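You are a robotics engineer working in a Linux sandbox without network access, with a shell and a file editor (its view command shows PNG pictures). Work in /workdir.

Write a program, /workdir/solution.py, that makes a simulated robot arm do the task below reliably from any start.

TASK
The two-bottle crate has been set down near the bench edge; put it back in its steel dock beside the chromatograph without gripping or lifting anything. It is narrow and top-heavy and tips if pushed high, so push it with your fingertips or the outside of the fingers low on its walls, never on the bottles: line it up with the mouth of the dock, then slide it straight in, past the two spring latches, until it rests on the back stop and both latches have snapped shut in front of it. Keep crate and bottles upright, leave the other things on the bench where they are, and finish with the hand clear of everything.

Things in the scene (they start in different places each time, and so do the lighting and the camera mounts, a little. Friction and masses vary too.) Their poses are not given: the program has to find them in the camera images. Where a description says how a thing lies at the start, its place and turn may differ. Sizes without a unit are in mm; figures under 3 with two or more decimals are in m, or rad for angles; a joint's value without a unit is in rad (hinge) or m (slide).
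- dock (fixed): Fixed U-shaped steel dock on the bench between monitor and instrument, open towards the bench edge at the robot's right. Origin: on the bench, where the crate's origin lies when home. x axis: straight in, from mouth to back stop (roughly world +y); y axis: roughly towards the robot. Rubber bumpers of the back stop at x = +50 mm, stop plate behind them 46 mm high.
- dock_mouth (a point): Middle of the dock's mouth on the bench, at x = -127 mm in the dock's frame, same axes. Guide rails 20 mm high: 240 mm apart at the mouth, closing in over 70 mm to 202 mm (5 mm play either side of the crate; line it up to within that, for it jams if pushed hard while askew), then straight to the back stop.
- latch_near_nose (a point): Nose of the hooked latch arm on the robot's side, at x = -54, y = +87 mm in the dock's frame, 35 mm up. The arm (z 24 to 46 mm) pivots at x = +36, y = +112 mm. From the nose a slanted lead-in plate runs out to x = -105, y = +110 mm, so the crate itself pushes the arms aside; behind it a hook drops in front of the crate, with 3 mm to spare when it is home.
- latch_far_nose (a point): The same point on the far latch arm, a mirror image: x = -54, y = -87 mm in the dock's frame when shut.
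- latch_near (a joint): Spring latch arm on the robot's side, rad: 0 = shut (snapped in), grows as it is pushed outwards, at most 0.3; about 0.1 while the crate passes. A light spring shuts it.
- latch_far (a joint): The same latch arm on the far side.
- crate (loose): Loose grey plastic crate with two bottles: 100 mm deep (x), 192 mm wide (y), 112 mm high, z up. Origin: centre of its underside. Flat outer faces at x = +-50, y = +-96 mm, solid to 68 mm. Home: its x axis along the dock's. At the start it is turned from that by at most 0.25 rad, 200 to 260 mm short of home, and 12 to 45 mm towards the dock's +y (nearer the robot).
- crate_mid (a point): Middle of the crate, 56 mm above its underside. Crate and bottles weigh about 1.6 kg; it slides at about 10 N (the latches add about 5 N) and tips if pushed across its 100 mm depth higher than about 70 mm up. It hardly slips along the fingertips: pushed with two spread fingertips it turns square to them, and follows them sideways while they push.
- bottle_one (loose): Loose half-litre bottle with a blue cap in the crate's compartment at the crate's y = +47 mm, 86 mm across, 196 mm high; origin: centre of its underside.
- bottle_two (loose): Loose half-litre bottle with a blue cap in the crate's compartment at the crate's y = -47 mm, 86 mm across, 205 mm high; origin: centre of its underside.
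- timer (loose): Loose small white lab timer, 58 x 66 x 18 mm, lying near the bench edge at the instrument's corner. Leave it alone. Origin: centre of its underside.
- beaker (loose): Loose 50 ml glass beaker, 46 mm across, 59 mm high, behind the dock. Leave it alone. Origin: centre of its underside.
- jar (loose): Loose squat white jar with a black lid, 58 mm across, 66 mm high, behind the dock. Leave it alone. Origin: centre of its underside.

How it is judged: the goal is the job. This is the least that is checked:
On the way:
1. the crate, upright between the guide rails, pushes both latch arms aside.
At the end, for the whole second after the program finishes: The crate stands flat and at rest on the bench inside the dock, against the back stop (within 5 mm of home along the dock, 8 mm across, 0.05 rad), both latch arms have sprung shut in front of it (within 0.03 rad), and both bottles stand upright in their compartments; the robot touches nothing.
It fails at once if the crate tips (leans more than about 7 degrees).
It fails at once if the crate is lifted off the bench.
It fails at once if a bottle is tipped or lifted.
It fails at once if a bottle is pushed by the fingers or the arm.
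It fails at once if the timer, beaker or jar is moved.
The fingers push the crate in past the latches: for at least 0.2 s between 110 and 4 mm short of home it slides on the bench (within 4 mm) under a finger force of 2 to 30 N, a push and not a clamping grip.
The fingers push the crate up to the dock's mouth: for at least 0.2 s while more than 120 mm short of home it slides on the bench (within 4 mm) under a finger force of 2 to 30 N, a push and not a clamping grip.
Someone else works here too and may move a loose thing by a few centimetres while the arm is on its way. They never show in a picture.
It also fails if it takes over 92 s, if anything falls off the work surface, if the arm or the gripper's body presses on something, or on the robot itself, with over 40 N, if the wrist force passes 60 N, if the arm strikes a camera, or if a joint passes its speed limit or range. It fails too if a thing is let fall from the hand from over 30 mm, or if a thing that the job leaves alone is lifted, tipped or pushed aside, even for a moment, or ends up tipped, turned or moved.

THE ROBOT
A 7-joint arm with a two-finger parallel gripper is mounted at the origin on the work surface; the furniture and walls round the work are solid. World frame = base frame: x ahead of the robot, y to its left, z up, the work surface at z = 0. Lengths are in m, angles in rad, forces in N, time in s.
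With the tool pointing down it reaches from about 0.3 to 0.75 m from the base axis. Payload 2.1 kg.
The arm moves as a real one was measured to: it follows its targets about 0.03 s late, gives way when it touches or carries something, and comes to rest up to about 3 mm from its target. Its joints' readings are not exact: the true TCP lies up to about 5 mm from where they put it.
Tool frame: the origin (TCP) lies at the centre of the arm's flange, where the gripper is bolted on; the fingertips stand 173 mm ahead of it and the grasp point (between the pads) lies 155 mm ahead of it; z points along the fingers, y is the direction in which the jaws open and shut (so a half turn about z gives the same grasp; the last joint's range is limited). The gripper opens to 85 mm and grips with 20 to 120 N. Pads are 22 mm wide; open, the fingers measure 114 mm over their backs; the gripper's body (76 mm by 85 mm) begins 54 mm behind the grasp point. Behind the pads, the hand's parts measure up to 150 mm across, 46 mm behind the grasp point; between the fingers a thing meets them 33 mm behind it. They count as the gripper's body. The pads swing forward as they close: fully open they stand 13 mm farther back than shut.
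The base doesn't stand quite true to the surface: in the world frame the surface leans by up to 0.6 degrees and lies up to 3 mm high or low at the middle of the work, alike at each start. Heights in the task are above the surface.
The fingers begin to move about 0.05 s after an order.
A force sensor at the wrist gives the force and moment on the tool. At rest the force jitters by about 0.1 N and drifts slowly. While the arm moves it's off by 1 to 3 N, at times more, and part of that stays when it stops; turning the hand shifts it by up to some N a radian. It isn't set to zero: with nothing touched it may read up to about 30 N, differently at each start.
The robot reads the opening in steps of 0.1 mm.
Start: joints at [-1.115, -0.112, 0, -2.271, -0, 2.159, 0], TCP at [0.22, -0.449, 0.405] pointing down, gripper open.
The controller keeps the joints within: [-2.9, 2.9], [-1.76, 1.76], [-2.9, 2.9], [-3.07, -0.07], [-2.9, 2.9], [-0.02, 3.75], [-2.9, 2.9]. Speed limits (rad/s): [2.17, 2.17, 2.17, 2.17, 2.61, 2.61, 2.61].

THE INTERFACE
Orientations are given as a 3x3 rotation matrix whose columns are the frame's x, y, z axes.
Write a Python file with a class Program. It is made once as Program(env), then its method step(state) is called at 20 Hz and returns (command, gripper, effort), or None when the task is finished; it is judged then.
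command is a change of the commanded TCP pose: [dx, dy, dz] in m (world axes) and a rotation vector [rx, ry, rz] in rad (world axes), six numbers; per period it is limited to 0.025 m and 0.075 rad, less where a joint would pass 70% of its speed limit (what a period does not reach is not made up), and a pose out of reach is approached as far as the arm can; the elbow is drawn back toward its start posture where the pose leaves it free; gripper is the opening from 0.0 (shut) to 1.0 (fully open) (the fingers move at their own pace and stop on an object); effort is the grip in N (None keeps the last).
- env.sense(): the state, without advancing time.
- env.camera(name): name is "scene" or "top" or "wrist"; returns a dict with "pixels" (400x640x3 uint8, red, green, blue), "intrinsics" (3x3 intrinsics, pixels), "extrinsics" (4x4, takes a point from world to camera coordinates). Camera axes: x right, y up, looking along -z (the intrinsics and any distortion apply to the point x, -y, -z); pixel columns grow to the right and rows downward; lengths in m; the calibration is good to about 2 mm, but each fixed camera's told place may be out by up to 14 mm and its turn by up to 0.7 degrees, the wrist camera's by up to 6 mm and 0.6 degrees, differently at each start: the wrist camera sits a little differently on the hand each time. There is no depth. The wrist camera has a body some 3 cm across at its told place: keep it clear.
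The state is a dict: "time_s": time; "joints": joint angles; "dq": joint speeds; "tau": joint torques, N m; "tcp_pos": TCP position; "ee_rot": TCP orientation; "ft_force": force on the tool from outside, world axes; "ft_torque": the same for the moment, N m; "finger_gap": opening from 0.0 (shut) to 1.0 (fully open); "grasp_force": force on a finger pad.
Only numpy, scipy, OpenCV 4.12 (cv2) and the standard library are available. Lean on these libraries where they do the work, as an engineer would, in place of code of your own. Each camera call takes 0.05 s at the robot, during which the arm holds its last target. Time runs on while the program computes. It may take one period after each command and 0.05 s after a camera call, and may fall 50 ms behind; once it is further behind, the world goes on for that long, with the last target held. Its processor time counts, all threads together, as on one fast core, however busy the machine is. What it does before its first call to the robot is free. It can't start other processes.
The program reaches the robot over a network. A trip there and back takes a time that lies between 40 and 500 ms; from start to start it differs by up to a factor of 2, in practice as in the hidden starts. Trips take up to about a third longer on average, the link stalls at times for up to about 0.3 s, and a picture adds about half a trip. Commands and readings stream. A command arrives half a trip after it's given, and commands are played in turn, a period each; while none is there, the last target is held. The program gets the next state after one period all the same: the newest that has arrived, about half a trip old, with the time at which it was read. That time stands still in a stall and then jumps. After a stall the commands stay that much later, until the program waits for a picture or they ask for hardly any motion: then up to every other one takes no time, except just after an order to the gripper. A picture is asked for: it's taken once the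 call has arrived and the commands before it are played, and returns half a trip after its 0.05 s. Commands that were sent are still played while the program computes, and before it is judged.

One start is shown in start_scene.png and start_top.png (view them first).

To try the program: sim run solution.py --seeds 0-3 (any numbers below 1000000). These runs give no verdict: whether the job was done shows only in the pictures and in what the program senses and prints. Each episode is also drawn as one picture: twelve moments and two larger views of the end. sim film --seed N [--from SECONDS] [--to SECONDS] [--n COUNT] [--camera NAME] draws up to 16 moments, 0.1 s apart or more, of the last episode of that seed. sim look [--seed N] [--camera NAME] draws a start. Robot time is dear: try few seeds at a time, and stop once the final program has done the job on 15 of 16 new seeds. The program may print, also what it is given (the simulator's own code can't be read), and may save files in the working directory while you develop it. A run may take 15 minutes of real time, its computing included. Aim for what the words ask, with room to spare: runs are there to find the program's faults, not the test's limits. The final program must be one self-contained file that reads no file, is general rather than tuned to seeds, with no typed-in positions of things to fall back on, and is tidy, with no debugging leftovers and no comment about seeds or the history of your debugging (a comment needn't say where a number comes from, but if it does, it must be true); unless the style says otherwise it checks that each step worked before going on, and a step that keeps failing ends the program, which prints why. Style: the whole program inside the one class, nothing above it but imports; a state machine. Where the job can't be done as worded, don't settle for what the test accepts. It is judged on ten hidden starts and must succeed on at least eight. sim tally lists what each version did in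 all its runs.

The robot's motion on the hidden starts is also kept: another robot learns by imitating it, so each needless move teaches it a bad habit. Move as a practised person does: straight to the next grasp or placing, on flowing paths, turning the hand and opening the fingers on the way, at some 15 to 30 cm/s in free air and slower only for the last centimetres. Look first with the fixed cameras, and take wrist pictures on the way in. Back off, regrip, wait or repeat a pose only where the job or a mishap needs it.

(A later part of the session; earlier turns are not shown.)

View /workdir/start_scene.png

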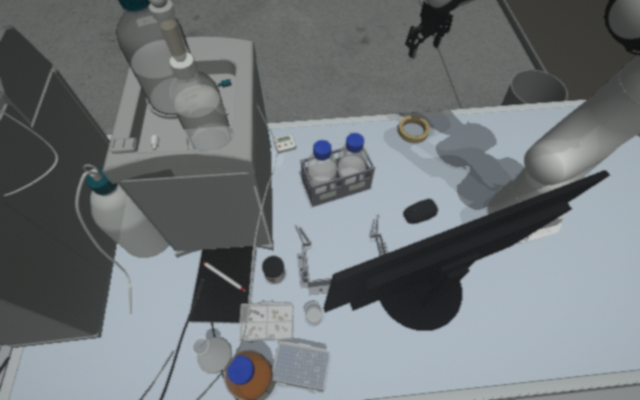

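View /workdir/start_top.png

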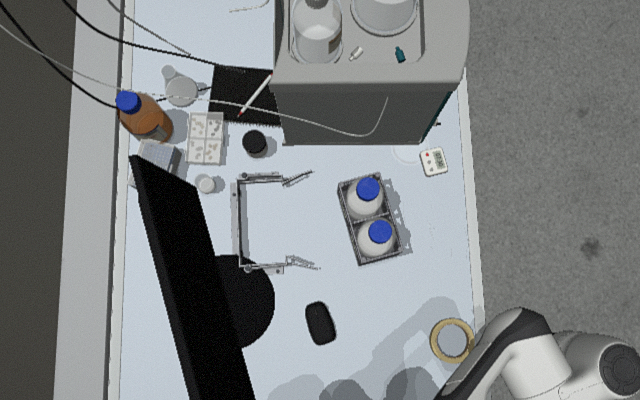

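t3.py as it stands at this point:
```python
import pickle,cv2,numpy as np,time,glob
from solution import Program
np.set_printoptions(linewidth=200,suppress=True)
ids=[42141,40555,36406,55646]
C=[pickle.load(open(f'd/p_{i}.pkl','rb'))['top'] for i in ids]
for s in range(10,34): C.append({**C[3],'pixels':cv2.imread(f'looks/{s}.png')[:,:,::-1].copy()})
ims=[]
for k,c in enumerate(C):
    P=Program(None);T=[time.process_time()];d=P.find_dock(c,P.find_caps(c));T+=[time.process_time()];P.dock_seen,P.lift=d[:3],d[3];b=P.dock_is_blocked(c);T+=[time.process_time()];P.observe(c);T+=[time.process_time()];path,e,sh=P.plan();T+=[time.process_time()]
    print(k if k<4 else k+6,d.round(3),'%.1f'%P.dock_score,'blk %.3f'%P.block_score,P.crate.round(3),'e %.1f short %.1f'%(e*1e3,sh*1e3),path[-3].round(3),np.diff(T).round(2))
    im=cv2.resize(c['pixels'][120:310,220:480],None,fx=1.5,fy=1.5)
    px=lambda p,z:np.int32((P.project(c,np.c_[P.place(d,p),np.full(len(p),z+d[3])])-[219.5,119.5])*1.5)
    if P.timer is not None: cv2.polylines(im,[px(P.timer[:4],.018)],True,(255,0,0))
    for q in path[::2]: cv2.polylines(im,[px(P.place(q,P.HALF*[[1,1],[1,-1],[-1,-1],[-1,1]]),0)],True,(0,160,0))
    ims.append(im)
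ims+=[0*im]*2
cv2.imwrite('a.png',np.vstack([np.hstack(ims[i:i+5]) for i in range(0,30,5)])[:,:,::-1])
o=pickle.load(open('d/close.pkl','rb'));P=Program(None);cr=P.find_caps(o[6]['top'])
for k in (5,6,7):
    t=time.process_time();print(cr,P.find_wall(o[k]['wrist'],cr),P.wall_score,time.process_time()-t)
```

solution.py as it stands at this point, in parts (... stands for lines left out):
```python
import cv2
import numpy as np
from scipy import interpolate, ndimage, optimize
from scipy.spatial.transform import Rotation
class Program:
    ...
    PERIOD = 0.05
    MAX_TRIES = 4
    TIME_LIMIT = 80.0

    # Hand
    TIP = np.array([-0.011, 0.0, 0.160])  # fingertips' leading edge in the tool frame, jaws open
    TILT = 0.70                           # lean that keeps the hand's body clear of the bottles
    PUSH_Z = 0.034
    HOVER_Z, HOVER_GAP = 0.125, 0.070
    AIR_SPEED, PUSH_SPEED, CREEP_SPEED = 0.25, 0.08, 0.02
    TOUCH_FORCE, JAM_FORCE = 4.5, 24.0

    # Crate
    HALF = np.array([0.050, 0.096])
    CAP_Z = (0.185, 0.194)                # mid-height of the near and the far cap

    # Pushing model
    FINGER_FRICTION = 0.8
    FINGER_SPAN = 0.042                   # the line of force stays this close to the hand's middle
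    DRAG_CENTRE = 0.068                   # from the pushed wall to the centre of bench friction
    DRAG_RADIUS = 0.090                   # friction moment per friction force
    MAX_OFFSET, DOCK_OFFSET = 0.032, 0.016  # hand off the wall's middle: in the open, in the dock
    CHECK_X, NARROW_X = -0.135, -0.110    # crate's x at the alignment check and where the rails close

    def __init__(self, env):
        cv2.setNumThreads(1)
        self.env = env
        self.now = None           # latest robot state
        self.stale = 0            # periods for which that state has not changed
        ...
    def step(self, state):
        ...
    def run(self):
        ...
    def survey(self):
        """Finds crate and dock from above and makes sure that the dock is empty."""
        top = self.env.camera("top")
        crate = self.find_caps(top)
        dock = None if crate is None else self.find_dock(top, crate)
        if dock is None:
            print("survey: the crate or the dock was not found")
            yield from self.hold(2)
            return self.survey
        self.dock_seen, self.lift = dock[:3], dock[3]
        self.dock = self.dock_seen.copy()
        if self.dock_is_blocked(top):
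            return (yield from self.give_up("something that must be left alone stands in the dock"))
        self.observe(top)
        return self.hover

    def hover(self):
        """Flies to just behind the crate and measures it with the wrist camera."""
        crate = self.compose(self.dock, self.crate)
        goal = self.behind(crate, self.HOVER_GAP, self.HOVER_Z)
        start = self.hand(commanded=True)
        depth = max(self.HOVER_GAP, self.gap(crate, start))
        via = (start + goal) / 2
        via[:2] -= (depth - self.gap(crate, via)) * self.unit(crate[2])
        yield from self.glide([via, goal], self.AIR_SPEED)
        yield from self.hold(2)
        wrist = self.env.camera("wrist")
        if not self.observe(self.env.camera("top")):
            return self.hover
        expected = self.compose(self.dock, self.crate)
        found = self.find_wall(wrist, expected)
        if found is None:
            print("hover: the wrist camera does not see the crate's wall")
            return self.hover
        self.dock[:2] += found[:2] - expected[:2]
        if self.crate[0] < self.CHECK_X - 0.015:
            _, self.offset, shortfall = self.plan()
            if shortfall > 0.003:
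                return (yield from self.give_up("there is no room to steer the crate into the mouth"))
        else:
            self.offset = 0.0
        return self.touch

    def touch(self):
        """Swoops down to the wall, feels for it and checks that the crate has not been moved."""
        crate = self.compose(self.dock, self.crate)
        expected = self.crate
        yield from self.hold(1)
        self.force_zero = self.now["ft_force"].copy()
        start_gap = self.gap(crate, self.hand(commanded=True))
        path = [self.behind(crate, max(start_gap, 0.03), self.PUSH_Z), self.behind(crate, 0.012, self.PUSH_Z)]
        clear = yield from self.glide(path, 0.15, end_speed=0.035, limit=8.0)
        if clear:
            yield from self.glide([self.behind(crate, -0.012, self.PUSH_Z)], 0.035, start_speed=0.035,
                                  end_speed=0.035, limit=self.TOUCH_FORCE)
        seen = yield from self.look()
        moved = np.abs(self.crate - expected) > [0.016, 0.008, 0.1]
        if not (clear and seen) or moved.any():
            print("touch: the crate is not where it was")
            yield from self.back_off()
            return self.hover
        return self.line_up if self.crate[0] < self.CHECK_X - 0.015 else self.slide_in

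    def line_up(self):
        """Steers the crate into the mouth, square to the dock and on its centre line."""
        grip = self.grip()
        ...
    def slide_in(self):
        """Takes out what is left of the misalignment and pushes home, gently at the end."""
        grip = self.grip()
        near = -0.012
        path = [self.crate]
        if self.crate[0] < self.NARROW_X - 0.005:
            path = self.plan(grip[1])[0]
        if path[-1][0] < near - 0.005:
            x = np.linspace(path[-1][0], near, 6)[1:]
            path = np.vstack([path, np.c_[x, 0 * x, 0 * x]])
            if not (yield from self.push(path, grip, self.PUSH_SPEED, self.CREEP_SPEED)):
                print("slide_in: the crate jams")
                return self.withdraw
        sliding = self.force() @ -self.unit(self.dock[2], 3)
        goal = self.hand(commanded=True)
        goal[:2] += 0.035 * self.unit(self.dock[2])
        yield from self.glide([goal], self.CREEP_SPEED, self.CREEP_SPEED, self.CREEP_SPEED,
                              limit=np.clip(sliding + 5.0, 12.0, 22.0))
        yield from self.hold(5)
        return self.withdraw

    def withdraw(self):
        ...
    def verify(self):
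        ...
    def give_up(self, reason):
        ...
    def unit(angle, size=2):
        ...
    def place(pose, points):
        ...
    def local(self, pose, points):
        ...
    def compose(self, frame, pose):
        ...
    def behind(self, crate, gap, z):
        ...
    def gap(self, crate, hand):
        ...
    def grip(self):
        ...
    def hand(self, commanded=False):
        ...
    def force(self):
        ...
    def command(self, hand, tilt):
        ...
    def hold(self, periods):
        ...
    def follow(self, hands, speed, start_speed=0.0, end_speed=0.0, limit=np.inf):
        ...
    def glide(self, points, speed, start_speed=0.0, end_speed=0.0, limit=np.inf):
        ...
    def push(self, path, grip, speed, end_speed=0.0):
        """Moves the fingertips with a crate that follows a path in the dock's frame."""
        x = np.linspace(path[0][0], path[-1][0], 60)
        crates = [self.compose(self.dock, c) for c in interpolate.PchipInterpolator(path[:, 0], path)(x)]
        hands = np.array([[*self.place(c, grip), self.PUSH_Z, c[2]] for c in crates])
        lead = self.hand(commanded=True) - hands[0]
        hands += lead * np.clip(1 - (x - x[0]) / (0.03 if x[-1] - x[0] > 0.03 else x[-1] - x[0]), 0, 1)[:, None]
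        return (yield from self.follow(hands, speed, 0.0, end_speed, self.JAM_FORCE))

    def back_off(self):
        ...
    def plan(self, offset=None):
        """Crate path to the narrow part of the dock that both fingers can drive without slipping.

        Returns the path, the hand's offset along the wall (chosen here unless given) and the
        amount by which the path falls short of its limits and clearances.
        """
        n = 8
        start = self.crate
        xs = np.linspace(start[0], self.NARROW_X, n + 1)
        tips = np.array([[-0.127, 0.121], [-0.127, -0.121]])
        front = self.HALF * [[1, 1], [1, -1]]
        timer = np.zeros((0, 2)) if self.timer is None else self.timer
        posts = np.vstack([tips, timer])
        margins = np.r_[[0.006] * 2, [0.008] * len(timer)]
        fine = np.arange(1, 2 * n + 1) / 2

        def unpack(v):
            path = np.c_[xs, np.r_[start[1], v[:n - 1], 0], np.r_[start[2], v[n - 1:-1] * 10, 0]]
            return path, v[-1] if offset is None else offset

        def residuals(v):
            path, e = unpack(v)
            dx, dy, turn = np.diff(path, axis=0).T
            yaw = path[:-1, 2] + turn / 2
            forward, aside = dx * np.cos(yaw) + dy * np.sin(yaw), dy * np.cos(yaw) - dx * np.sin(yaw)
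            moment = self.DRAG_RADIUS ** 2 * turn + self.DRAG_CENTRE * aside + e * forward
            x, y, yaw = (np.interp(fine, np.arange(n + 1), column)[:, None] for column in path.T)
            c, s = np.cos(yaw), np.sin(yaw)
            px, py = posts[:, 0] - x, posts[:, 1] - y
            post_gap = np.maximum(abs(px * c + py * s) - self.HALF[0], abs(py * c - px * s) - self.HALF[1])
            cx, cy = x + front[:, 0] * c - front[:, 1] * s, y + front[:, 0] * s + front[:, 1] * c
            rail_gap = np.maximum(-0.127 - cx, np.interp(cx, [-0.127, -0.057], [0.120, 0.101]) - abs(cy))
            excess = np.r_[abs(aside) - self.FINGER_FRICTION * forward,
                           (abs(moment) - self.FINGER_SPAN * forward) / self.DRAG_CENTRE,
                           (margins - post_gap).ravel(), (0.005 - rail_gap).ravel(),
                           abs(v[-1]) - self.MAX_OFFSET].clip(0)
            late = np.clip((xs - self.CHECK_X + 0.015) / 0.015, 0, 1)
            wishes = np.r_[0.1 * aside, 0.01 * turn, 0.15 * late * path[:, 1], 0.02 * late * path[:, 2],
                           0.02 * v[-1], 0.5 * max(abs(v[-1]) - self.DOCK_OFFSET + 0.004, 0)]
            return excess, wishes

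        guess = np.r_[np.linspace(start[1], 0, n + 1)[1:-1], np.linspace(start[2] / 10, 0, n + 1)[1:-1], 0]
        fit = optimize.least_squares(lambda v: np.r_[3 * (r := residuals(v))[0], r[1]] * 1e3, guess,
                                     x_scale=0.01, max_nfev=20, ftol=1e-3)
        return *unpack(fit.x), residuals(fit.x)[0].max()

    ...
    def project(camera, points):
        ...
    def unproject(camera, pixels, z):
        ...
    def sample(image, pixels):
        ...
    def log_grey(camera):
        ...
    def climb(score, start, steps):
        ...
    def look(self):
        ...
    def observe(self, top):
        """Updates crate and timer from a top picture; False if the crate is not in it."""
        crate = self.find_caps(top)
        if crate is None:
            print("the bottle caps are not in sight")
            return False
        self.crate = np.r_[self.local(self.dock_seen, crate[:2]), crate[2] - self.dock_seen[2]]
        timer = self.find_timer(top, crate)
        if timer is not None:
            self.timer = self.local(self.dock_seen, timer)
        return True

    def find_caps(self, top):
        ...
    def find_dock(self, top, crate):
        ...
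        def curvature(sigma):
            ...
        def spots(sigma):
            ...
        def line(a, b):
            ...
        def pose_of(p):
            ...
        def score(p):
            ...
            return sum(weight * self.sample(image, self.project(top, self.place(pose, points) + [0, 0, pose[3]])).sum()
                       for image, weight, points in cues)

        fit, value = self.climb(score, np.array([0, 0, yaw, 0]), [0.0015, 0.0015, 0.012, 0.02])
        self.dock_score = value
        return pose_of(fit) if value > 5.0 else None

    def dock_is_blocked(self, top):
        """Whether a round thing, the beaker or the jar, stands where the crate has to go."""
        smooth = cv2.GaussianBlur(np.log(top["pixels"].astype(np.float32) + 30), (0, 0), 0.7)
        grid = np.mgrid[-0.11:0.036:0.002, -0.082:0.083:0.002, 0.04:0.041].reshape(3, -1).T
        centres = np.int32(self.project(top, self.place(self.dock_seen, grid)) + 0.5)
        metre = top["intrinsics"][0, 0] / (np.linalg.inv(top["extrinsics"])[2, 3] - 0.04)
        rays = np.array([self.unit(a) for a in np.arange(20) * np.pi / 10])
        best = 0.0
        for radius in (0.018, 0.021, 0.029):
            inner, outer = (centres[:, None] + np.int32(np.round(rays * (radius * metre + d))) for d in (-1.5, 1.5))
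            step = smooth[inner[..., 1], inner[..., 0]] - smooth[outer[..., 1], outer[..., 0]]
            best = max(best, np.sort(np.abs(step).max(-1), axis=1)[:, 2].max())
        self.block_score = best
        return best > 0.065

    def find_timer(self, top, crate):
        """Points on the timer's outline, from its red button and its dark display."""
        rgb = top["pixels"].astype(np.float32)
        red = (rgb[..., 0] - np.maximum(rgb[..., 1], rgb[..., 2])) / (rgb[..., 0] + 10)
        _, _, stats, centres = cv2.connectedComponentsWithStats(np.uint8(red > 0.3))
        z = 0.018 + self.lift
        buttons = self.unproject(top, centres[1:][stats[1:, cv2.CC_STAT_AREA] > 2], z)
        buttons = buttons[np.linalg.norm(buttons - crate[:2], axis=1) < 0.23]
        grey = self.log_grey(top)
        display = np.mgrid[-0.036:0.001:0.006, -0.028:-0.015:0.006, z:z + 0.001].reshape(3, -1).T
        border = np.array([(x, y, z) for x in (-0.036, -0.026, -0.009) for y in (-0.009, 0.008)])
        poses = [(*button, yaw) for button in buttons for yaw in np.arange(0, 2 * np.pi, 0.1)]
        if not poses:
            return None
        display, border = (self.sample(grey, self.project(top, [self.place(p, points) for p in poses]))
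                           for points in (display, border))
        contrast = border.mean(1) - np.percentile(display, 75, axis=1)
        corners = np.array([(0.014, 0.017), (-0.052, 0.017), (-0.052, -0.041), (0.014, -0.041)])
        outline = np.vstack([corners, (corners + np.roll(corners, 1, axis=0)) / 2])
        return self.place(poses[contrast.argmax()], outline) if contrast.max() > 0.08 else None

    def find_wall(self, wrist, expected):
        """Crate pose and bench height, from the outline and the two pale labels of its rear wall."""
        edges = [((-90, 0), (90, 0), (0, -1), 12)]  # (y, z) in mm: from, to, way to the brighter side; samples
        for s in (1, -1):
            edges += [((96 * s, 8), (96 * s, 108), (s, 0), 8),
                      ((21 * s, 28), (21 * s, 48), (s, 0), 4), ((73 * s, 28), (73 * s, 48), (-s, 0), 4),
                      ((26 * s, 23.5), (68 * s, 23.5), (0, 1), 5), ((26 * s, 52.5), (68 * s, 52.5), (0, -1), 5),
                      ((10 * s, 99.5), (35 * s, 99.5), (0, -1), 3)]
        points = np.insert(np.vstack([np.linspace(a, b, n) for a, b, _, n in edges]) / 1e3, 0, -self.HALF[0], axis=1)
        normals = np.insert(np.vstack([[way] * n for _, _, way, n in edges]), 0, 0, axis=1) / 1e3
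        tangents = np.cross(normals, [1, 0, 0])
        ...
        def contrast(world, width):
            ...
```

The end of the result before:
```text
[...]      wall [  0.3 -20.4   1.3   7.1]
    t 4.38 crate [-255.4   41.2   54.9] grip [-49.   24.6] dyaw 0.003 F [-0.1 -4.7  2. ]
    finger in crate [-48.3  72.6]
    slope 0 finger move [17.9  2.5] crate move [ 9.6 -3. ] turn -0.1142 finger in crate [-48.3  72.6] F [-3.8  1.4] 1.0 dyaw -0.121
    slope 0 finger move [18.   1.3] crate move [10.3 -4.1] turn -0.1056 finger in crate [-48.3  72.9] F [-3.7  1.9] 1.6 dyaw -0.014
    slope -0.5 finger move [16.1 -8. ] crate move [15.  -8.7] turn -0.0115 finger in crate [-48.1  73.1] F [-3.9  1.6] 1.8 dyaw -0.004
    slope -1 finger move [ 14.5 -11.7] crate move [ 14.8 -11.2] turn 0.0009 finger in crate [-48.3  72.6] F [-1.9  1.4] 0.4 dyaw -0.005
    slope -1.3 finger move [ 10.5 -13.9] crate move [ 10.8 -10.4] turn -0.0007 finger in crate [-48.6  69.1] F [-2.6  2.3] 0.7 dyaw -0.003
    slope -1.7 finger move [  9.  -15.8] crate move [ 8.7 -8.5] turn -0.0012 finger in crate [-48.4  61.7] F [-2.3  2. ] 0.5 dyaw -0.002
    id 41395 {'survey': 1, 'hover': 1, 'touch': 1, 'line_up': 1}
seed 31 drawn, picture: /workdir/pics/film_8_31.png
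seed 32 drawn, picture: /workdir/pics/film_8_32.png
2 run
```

```bash
cd /workdir; cat > t4.py <<'E'
import pickle,cv2,numpy as np,glob
from solution import Program
P=Program(None);ims=[]
W=[]
for f in sorted(glob.glob('d/p_*.pkl')): W.append(pickle.load(open(f,'rb'))['wrist'])
p=pickle.load(open(f,'rb'));T=np.eye(4);T[:3,:3]=p['state']['ee_rot'];T[:3,3]=p['state']['tcp_pos'];E=p['wrist']['extrinsics']@T;print(np.linalg.inv(E).round(4))
for f in sorted(glob.glob('d/r_*.pkl')):
    r=pickle.load(open(f,'rb'));W.append([c for n,t,c in r['pics'] if n=='wrist'][0])
for w in W[:8]:
    c={**w,'extrinsics':E};im=cv2.resize(w['pixels'][240:360,100:440],None,fx=2.8,fy=2.8,interpolation=cv2.INTER_CUBIC);im=np.uint8(255*(im/255)**.6)
    for s in(1,-1):
        q=np.array([(-11,42.5*s,122.5),(-11,42.5*s,160),(-11,50*s,160),(-11,50*s,122.5),(-11,42.5*s,122.5),(11,42.5*s,122.5),(11,42.5*s,160),(-11,42.5*s,160)])/1e3
        cv2.polylines(im,[np.int32((P.project(c,q)-[99.5,239.5])*2.8)],False,(255,0,0))
    ims.append(im)
ims+=[0*im]*(8-len(ims))
cv2.imwrite('a.png',np.vstack([np.hstack(ims[i:i+2]) for i in range(0,8,2)])[:,:,::-1])
E
python3 t4.py
```

View /workdir/a.png

```text
[[-1.600e-03 -9.585e-01 -2.851e-01 -7.260e-02]
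 [-1.000e+00  1.700e-03 -3.000e-04 -2.050e-02]
 [ 8.000e-04  2.851e-01 -9.585e-01  3.060e-02]
 [ 0.000e+00  0.000e+00  0.000e+00  1.000e+00]]
```

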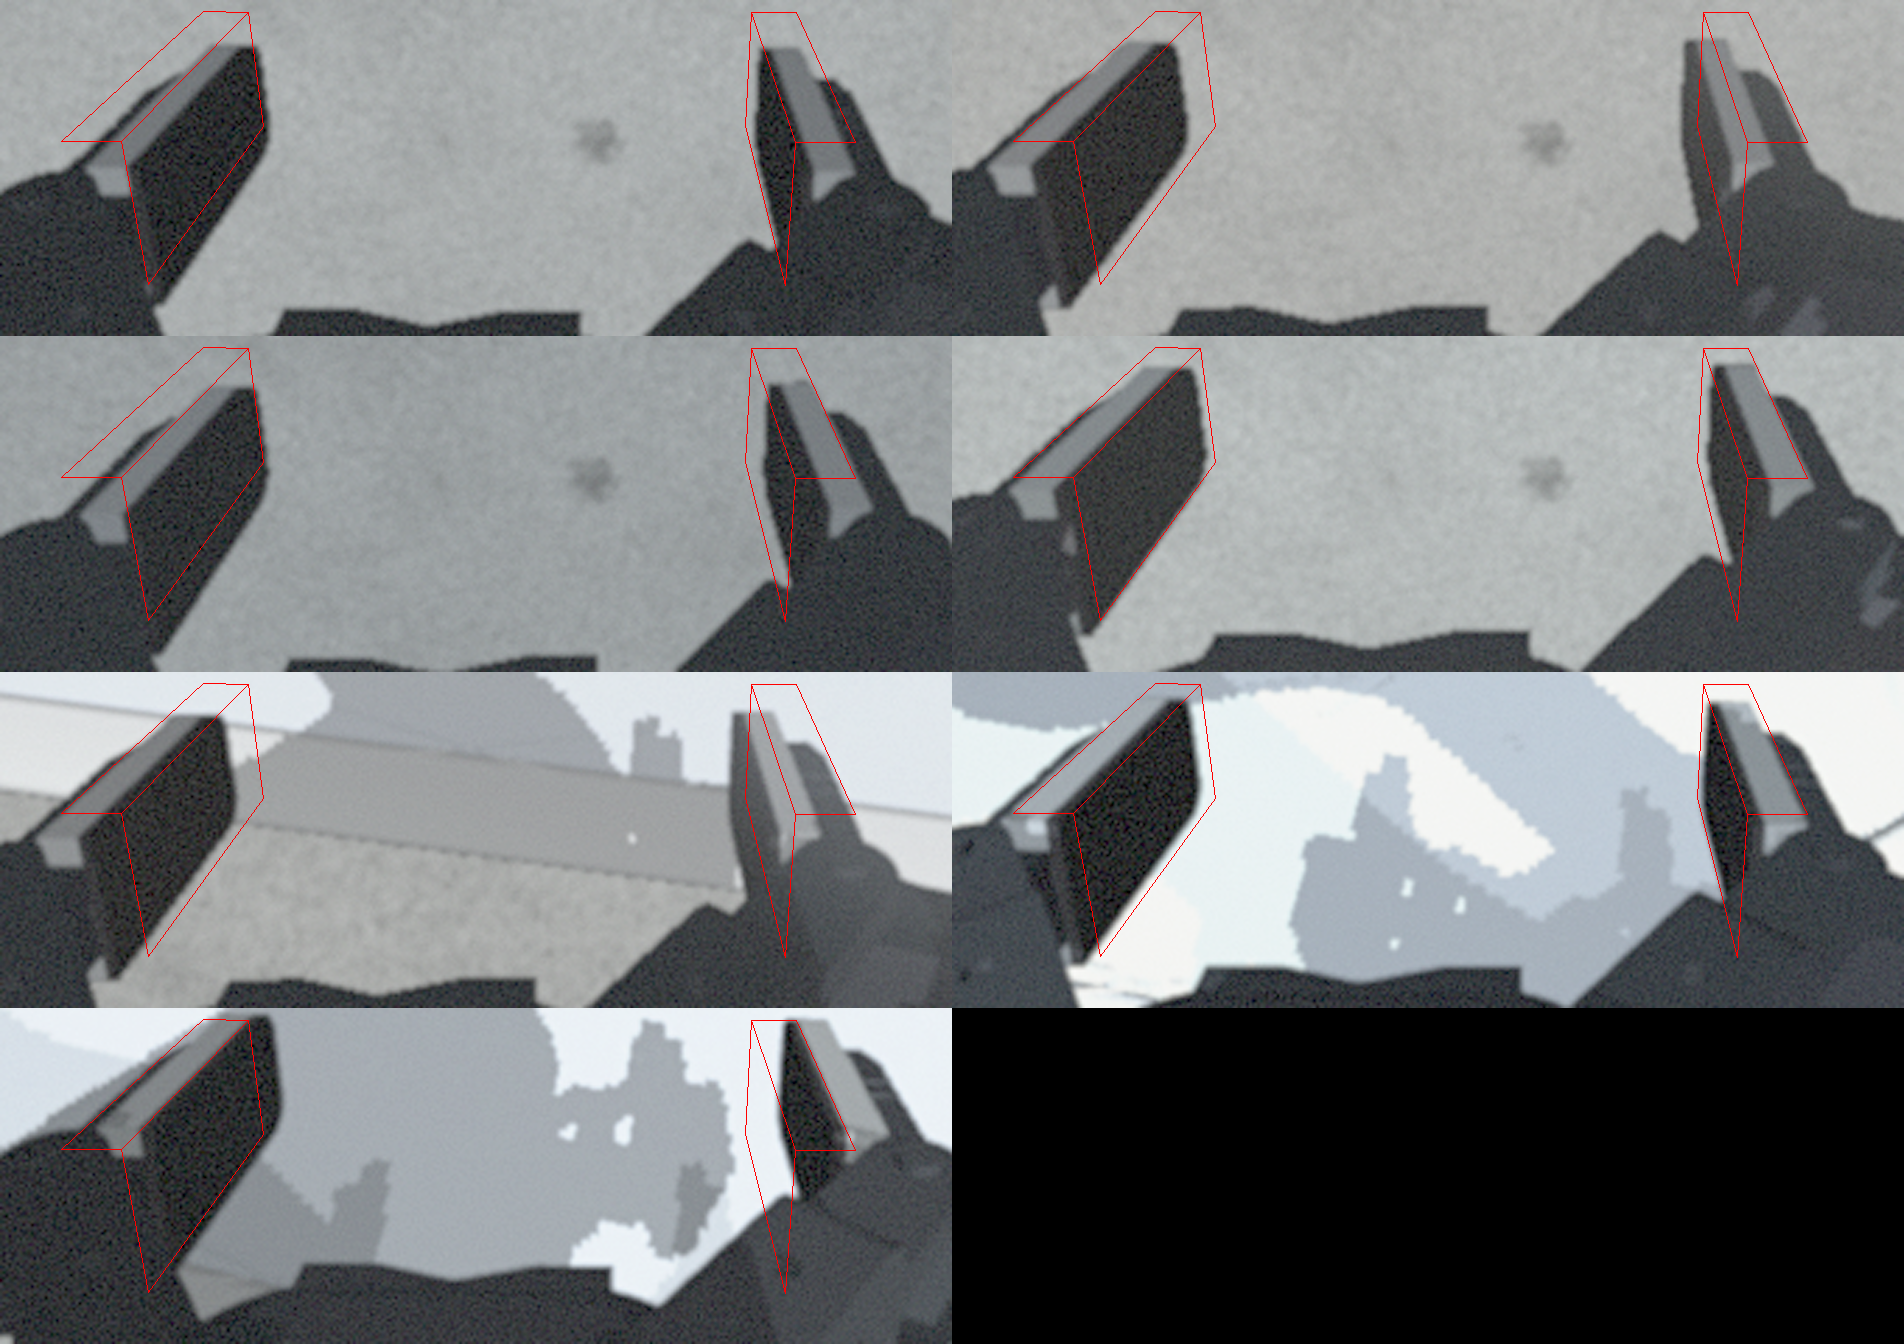

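```bash
cd /workdir; cat > ed1.py <<'E'
import re
s=open('solution.py').read()
def sub(name,new):
    global s
    m=re.search(r'    def %s\(.*?(?=\n    def |\n    @|\n    # ---|\Z)'%name,s,re.S); assert m,name
    s=s[:m.start()]+new.strip('\n')+'\n'+s[m.end():]
def rep(a,b):
    global s
    assert a in s,a; s=s.replace(a,b)
E
cat ed1.py > ed.py; cat >> ed.py <<'E'
rep("0.25, 0.08, 0.02\n    TOUCH_FORCE, JAM_FORCE = 4.5, 24.0","0.25, 0.09, 0.025\n    BUMP_FORCE, JAM_FORCE = 8.0, 22.0")
rep("FINGER_FRICTION = 0.8","EASY_SLANT, MAX_SLANT = 0.6, 0.88     # sideways per forward travel that the fingertips carry")
rep("DRAG_CENTRE = 0.068","DRAG_CENTRE = 0.066");rep("DRAG_RADIUS = 0.090","DRAG_RADIUS = 0.080")
rep("CHECK_X, NARROW_X = -0.135, -0.110    # crate's x at the alignment check and where the rails close","MOUTH_X, NARROW_X = -0.170, -0.110    # crate's x with its front in the mouth, and between the rails")
s=s.replace("self.CHECK_X - 0.015:\n            _,","self.NARROW_X - 0.015:\n            _,")
s=s.replace("CHECK_X","MOUTH_X")
rep('''        yield from self.hold(2)
        wrist = self.env.camera("wrist")
        if not self.observe(self.env.camera("top")):
            return self.hover
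        expected = self.compose(self.dock, self.crate)
        found = self.find_wall(wrist, expected)
''','''        if not self.observe(self.env.camera("top")):
            return self.hover
        expected = self.compose(self.dock, self.crate)
        found = self.find_wall(self.wrist_picture(), expected)
''')
sub('touch','''
    def touch(self):
        """Swoops down to the wall and checks that the crate has not been moved meanwhile."""
        expected = self.crate
        crate = self.compose(self.dock, expected)
        self.force_zero = self.now["ft_force"].copy()
        depth = max(self.gap(crate, self.hand(commanded=True)), 0.03)
        swoop = [self.behind(crate, depth, self.PUSH_Z), self.behind(crate, 0.015, self.PUSH_Z)]
        clear = ((yield from self.glide(swoop, 0.18, end_speed=0.06, limit=self.BUMP_FORCE)) and
                 (yield from self.glide([self.behind(crate, 0.0, self.PUSH_Z)], 0.06, 0.06, limit=self.JAM_FORCE)))
        seen = yield from self.look()
        moved = np.abs(self.crate - expected) > [0.006, 0.005, 0.05]
        if not (clear and seen) or moved.any():
            print("touch: the crate is not where it was")
            yield from self.back_off()
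            return self.hover
        return self.line_up if self.crate[0] < self.MOUTH_X - 0.015 else self.slide_in
''')
rep("near = -0.012","near = -0.008")
rep("np.clip(sliding + 5.0, 12.0, 22.0))\n        yield from self.hold(5)","np.clip(sliding + 5.0, 10.0, self.JAM_FORCE))\n        yield from self.hold(2)")
rep('''        hands += lead * np.clip(1 - (x - x[0]) / (0.03 if x[-1] - x[0] > 0.03 else x[-1] - x[0]), 0, 1)[:, None]
''','''        give = np.r_[self.unit(self.dock[2]), 0, 0]
        give *= np.clip(lead @ give, 0, 0.008)  # the arm yields by this much for as long as it pushes
        fade = np.clip(1 - (x - x[0]) / min(0.02, x[-1] - x[0]), 0, 1)
        hands += give + (lead - give) * fade[:, None]
''')
rep("tips = np.array([[-0.127, 0.121], [-0.127, -0.121]])","tips = np.array([(x, s * y) for x, y in ((-0.127, 0.120), (-0.105, 0.108)) for s in (1, -1)])  # rails, latches")
rep("[0.006] * 2","[0.006] * len(tips)")
rep("self.FINGER_FRICTION * forward","self.MAX_SLANT * forward")
rep('''            late = np.clip((xs - self.MOUTH_X + 0.015) / 0.015, 0, 1)
            wishes = np.r_[0.1 * aside, 0.01 * turn, 0.15 * late * path[:, 1], 0.02 * late * path[:, 2],
                           0.02 * v[-1], 0.5 * max(abs(v[-1]) - self.DOCK_OFFSET + 0.004, 0)]''',
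'''            inside = np.clip((xs - self.MOUTH_X + 0.015) / 0.015, 0, 1)
            wishes = np.r_[0.1 * aside, 0.3 * (abs(aside) - self.EASY_SLANT * forward).clip(0), 0.015 * turn,
                           0.1 * inside * path[:, 1], 0.015 * inside * path[:, 2],
                           0.02 * v[-1], 0.8 * max(abs(v[-1]) - self.DOCK_OFFSET + 0.002, 0)]''')
sub('dock_is_blocked','''
    def dock_is_blocked(self, top):
        """Whether a round thing, the beaker or the jar, stands where the crate has to go."""
        smooth = cv2.GaussianBlur(np.log(top["pixels"].astype(np.float32) + 30), (0, 0), 0.7)
        grid = np.mgrid[-0.08:0.033:0.002, -0.08:0.081:0.002, 0.04:0.041].reshape(3, -1).T
        centres = np.int32(self.project(top, self.place(self.dock_seen, grid) + [0, 0, self.lift]) + 0.5)
        metre = top["intrinsics"][0, 0] / (np.linalg.inv(top["extrinsics"])[2, 3] - 0.04)
        rays = np.array([self.unit(a) for a in np.arange(16) * np.pi / 8])

        def ring(radius):
            pixels = centres[:, None] + np.int32(np.round(rays * radius * metre))
            return smooth[pixels[..., 1], pixels[..., 0]]

        best = 0.0
        for inner, outer in ((0.014, (0.021, 0.025)), (0.022, (0.031, 0.035))):
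            top_face = ring(inner)
            colour = top_face.mean(1, keepdims=True)
            outline = np.maximum(*(np.abs(ring(r) - colour).max(-1) for r in outer)).min(1)
            best = max(best, (outline - top_face.std(1).max(-1)).max())
        self.block_score = best
        return best > 0.03
''')
sub('find_timer','''
    def find_timer(self, top, crate):
        """Points on the outline of the timer if it is near the crate, found by its red button."""
        rgb = top["pixels"].astype(np.float32)
        red = (rgb[..., 0] - np.maximum(rgb[..., 1], rgb[..., 2])) / (rgb[..., 0] + 10)
        _, _, stats, centres = cv2.connectedComponentsWithStats(np.uint8(red > 0.3))
        z = 0.018 + self.lift
        buttons = self.unproject(top, centres[1:][stats[1:, cv2.CC_STAT_AREA] > 2], z)
        poses = [(*button, yaw) for button in buttons if np.linalg.norm(button - crate[:2]) < 0.23
                 for yaw in np.arange(0, 2 * np.pi, 0.1)]
        if not poses:
            return None
        grey = self.log_grey(top)

        def shade(points):
            face = np.insert(np.array(points) / 1e3, 2, z, axis=1)
            return self.sample(grey, self.project(top, [self.place(pose, face) for pose in poses]))

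        # The two grey buttons and the display, in mm from the red button, are darker than the case beside them.
        dark = [(-18, 0), (-36, 0)] * 2 + [(x, -21) for x in (0, -12, -24, -36)] + [(x, -30) for x in (-6, -30)]
        pale = [(-18, 8), (-36, 8), (-9, 0), (-27, 0)] + [(x, -10) for x in (0, -12, -24, -36)] + [(-6, -38), (-30, -38)]
        contrast = np.tanh((shade(pale) - shade(dark)) / 0.1).mean(1)
        corners = np.array([(0.014, 0.017), (-0.052, 0.017), (-0.052, -0.041), (0.014, -0.041)])
        outline = np.vstack([corners, (corners + np.roll(corners, 1, axis=0)) / 2])
        self.timer_score = contrast.max()
        return self.place(poses[contrast.argmax()], outline) if contrast.max() > 0.4 else None
''')
sub('find_wall','''
    def edge_meter(self, camera, edges, to_world):
        """Model points along edges, and a function that rates their contrast at trial places.

        An edge is (start, end, direction to its brighter side, number of points), in mm.
        """
        points = np.vstack([np.linspace(a, b, n) for a, b, _, n in edges]) / 1e3
        ways = np.vstack([[way] * n for _, _, way, n in edges]) / 1e3
        alongs = np.vstack([[np.subtract(b, a)] * n for a, b, _, n in edges]) / 1e5
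        here, bright, further = (self.project(camera, to_world(points + d)) for d in (0, ways, alongs))
        across = (further - here)[:, ::-1] * [1, -1]
        across *= (np.sign((across * (bright - here)).sum(1)) / np.linalg.norm(across, axis=1))[:, None]
        grey = self.log_grey(camera)

        def contrast(world, width):
            pixels = self.project(camera, world)
            step = self.sample(grey, pixels + width * across) - self.sample(grey, pixels - width * across)
            return np.tanh(step / 0.4).mean(-1)

        return points, contrast

    def wrist_picture(self):
        """A wrist picture, the camera's place corrected by where it shows the finger pads."""
        wrist = dict(self.env.camera("wrist"))
        self.now = self.env.sense()
        rotation, position = self.now["ee_rot"], self.now["tcp_pos"]
        edges = [edge for s in (1, -1) for edge in (
            ((-5, 42.5 * s, 160), (6, 42.5 * s, 160), (0, 0, 1), 6),
            ((-11, 42.5 * s, 130), (-11, 42.5 * s, 153), (-1, 0, 0), 6))]
        edges.append(((11, 42.5, 132), (11, 42.5, 153), (1, 0, 0), 6))
        points, contrast = self.edge_meter(wrist, edges, lambda p: position + p @ rotation.T)
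        pads = position + points @ rotation.T
        shifts = np.mgrid[(slice(-0.009, 0.0091, 0.0012),) * 3].reshape(3, -1).T
        shift = shifts[contrast(pads + shifts[:, None], 2.0).argmax()]
        shift, value = self.climb(lambda d: contrast(pads + d, 1.0), shift, [0.001] * 3)
        self.pad = (shift @ rotation * 1e3).round(1), value
        if value > 0.4:
            wrist["extrinsics"] = wrist["extrinsics"].copy()
            wrist["extrinsics"][:3, 3] += wrist["extrinsics"][:3, :3] @ shift
        return wrist

    def find_wall(self, wrist, expected):
        """Crate pose and bench height, from the outline, labels and windows of its rear wall."""
        edges = [((-90, 0), (90, 0), (0, -1), 12)]
        for s in (1, -1):
            edges += [((96 * s, 8), (96 * s, 108), (s, 0), 8),
                      ((21 * s, 28), (21 * s, 48), (s, 0), 4), ((73 * s, 28), (73 * s, 48), (-s, 0), 4),
                      ((26 * s, 23.5), (68 * s, 23.5), (0, 1), 5), ((26 * s, 52.5), (68 * s, 52.5), (0, -1), 5),
                      ((10 * s, 99.5), (35 * s, 99.5), (0, -1), 3)]
        edges = [((-50, *a), (-50, *b), (0, *way), n) for a, b, way, n in edges]
        points, contrast = self.edge_meter(wrist, edges, lambda p: self.place(expected, p))
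        shifts = np.mgrid[-0.04:0.041:0.0025, -0.04:0.041:0.0025, -0.008:0.009:0.008].reshape(3, -1).T
        shift = shifts[contrast(self.place(expected, points) + shifts[:, None], 2.5).argmax()]
        pose = np.r_[expected[:2] + shift[:2], expected[2], shift[2]]
        pose, value = self.climb(lambda p: contrast(self.place(p, points) + [0, 0, p[3]], 1.0),
                                 pose, [0.002, 0.002, 0.015, 0.003])
        self.wall_score = value
        return pose if value > 0.3 else None
''')
open('solution.py','w').write(s)
E
python3 ed.py; sed -i "s/'blk %.3f'%P.block_score/'blk %.3f tm %.2f'%(P.block_score,getattr(P,'timer_score',0))/; s/path\[-3\].round(3)/np.array([np.interp(-.17,path[:,0],c) for c in path.T]).round(3)/" t3.py; cat >> t3.py <<'E'
class Env:
    def camera(s,n): return s.p['wrist']
    def sense(s): return s.p['state']
for i in ids:
    e=Env();e.p=pickle.load(open(f'd/p_{i}.pkl','rb'));P=Program(e);t=time.process_time();P.wrist_picture();print(P.pad,time.process_time()-t)
for k in (5,6,7):
    e.p=o[k];w=P.wrist_picture();print(P.pad,P.find_wall(w,cr))
E
OMP_NUM_THREADS=1 python3 t3.py
```

View /workdir/a.png

```text
0 [0.53  0.069 1.591 0.005] 11.1 blk 0.009 tm 1.00 [-0.243  0.023 -0.135] e 0.0 short 0.0 [-0.17   0.003 -0.026] [0.16 0.08 0.03 0.04]
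1 [ 0.521 -0.07   1.476 -0.002] 9.6 blk 0.001 tm 0.99 [-0.223  0.029  0.226] e 6.8 short 0.0 [-0.17   0.013  0.087] [0.2  0.09 0.02 0.1 ]
2 [ 0.542 -0.029  1.436  0.012] 11.3 blk 0.018 tm 0.99 [-0.246  0.033 -0.173] e 0.0 short 0.0 [-0.17   0.004 -0.035] [0.17 0.09 0.03 0.13]
3 [ 0.538 -0.093  1.481  0.01 ] 11.1 blk 0.001 tm 1.00 [-0.249  0.038 -0.096] e 0.0 short 0.0 [-0.17   0.006 -0.025] [0.28 0.1  0.04 0.06]
10 [ 0.524 -0.017  1.443 -0.007] 10.4 blk 0.002 tm 0.00 [-0.259  0.024 -0.237] e 0.0 short 0.0 [-0.17   0.002 -0.038] [0.26 0.1  0.03 0.03]
11 [ 0.513 -0.016  1.44   0.027] 11.1 blk 0.010 tm 0.00 [-0.204  0.023  0.011] e 0.2 short 0.0 [-0.17   0.004 -0.001] [0.25 0.1  0.02 0.06]
12 [ 0.533 -0.058  1.614 -0.006] 12.3 blk 0.001 tm 0.99 [-0.223  0.023  0.105] e 0.4 short 0.0 [-0.17   0.004  0.013] [0.22 0.09 0.04 0.06]
13 [0.528 0.03  1.425 0.026] 11.1 blk 0.002 tm 0.00 [-0.204  0.043  0.16 ] e 26.6 short 2.4 [-0.17   0.017  0.075] [0.26 0.1  0.03 0.11]
14 [0.515 0.014 1.573 0.022] 12.6 blk 0.002 tm 0.98 [-0.227  0.019 -0.13 ] e 0.0 short 0.0 [-0.17   0.002 -0.023] [0.29 0.1  0.04 0.04]
15 [ 0.53  -0.077  1.468  0.031] 10.9 blk 0.001 tm 0.89 [-0.226  0.007  0.16 ] e 0.0 short 0.0 [-0.17   0.002  0.023] [0.27 0.09 0.04 0.02]
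16 [ 0.544 -0.08   1.669 -0.004] 11.4 blk 0.001 tm 0.97 [-0.26   0.034  0.106] e 0.0 short 0.0 [-0.17   0.005  0.005] [0.24 0.1  0.04 0.08]
17 [0.529 0.108 1.638 0.036] 10.1 blk 0.068 tm 0.00 [-0.23   0.012 -0.023] e 0.0 short 0.0 [-0.17   0.002 -0.005] [0.27 0.1  0.03 0.03]
18 [ 0.554 -0.051  1.592 -0.011] 11.6 blk 0.002 tm 0.99 [-0.233  0.008  0.125] e 0.0 short 0.0 [-0.17   0.002  0.015] [0.26 0.1  0.04 0.04]
19 [ 0.525 -0.028  1.58  -0.012] 11.1 blk 0.001 tm 0.99 [-0.23   0.023  0.01 ] e 0.0 short 0.0 [-0.17   0.003 -0.003] [0.22 0.09 0.04 0.05]
20 [ 0.528 -0.03   1.727  0.007] 9.8 blk 0.042 tm 0.99 [-0.223  0.025 -0.106] e 0.0 short 0.0 [-0.17   0.004 -0.022] [0.21 0.1  0.03 0.07]
21 [ 0.505  0.08   1.416 -0.002] 8.8 blk 0.079 tm 0.00 [-0.205  0.028  0.089] e 13.5 short 0.1 [-0.17   0.008  0.019] [0.23 0.09 0.02 0.12]
22 [ 0.519 -0.     1.646 -0.003] 12.3 blk 0.001 tm 0.96 [-0.259  0.026 -0.22 ] e 0.0 short 0.0 [-0.17   0.002 -0.036] [0.17 0.08 0.03 0.02]
23 [0.539 0.031 1.669 0.009] 10.9 blk 0.005 tm 0.99 [-0.236  0.035  0.144] e 8.1 short 0.0 [-0.17   0.006  0.014] [0.18 0.07 0.02 0.05]
24 [ 0.541 -0.074  1.434  0.025] 12.1 blk 0.002 tm 0.84 [-0.217  0.037 -0.043] e 0.0 short 0.0 [-0.17   0.007 -0.015] [0.19 0.07 0.03 0.1 ]
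25 [ 0.529 -0.034  1.63   0.005] 10.2 blk 0.004 tm 0.99 [-0.258  0.017  0.208] e 0.0 short 0.0 [-0.17   0.004  0.024] [0.18 0.07 0.03 0.04]
26 [ 0.531 -0.102  1.466  0.002] 10.1 blk 0.002 tm 0.93 [-0.229  0.012 -0.074] e 0.0 short 0.0 [-0.17   0.001 -0.012] [0.17 0.08 0.02 0.02]
27 [ 0.526  0.072  1.496 -0.002] 10.8 blk 0.002 tm 0.00 [-0.211  0.029 -0.161] e 0.0 short 0.0 [-0.17   0.005 -0.033] [0.19 0.07 0.02 0.07]
28 [0.543 0.073 1.43  0.023] 12.4 blk 0.011 tm 0.97 [-0.212  0.018  0.105] e 1.6 short 0.0 [-0.17   0.004  0.016] [0.17 0.1  0.04 0.09]
29 [ 0.51  -0.052  1.523  0.004] 10.9 blk 0.002 tm 0.99 [-0.262  0.014  0.065] e 0.0 short 0.0 [-0.17   0.002  0.005] [0.27 0.11 0.04 0.03]
30 [ 0.538  0.009  1.424 -0.008] 11.4 blk 0.002 tm 0.99 [-0.24   0.025  0.078] e 0.0 short 0.0 [-0.17   0.004  0.006] [0.28 0.07 0.04 0.07]
31 [0.542 0.042 1.529 0.002] 11.6 blk 0.009 tm 0.96 [-0.262  0.036  0.242] e 7.0 short 0.0 [-0.17   0.006  0.021] [0.18 0.08 0.03 0.06]
32 [0.529 0.031 1.673 0.008] 11.8 blk 0.002 tm 0.97 [-0.258  0.038  0.06 ] e 0.0 short 0.0 [-0.17   0.006 -0.002] [0.19 0.09 0.03 0.1 ]
33 [0.477 0.103 1.519 0.009] 8.6 blk 0.082 tm 0.00 [-0.255  0.02   0.203] e 0.0 short 0.0 [-0.17   0.004  0.024] [0.21 0.08 0.02 0.06]
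[ 0.47931917 -0.33951478  1.38359525] [ 0.47895886 -0.32486049  1.38367493  0.00392977] 0.6600767970085144 0.10611586799999984
[ 0.47931917 -0.33951478  1.38359525] [ 0.47863414 -0.32515375  1.38255344  0.00659773] 0.7522260546684265 0.11852313199999998
[ 0.47931917 -0.33951478  1.38359525] [ 0.47842352 -0.32570976  1.38037965  0.00892587] 0.6450745463371277 0.11739327300000113
(array([ 1.6, -2.9, -4. ]), np.float64(0.8803728222846985)) 0.07337336299999997
(array([ 0.6,  2.9, -3.1]), np.float64(0.8454983234405518)) 0.05866295500000085
(array([ 2.3, -1.7, -0.9]), np.float64(0.9408708214759827)) 0.05603451600000042
(array([-2. , -1.2, -4.9]), np.float64(0.9160021543502808)) 0.05560176499999869
(array([-3. , -1. , -5.1]), np.float64(0.8956766128540039)) [ 0.47806996 -0.3236653   1.38381229 -0.00209697]
(array([-4.2, -0.4, -6.7]), np.float64(0.9143552780151367)) [ 0.47842709 -0.32399782  1.38273998 -0.00114802]
(array([-2.9,  0.5, -4.2]), np.float64(0.9051764011383057)) [ 0.47899854 -0.32531353  1.38028357  0.00365146]
```

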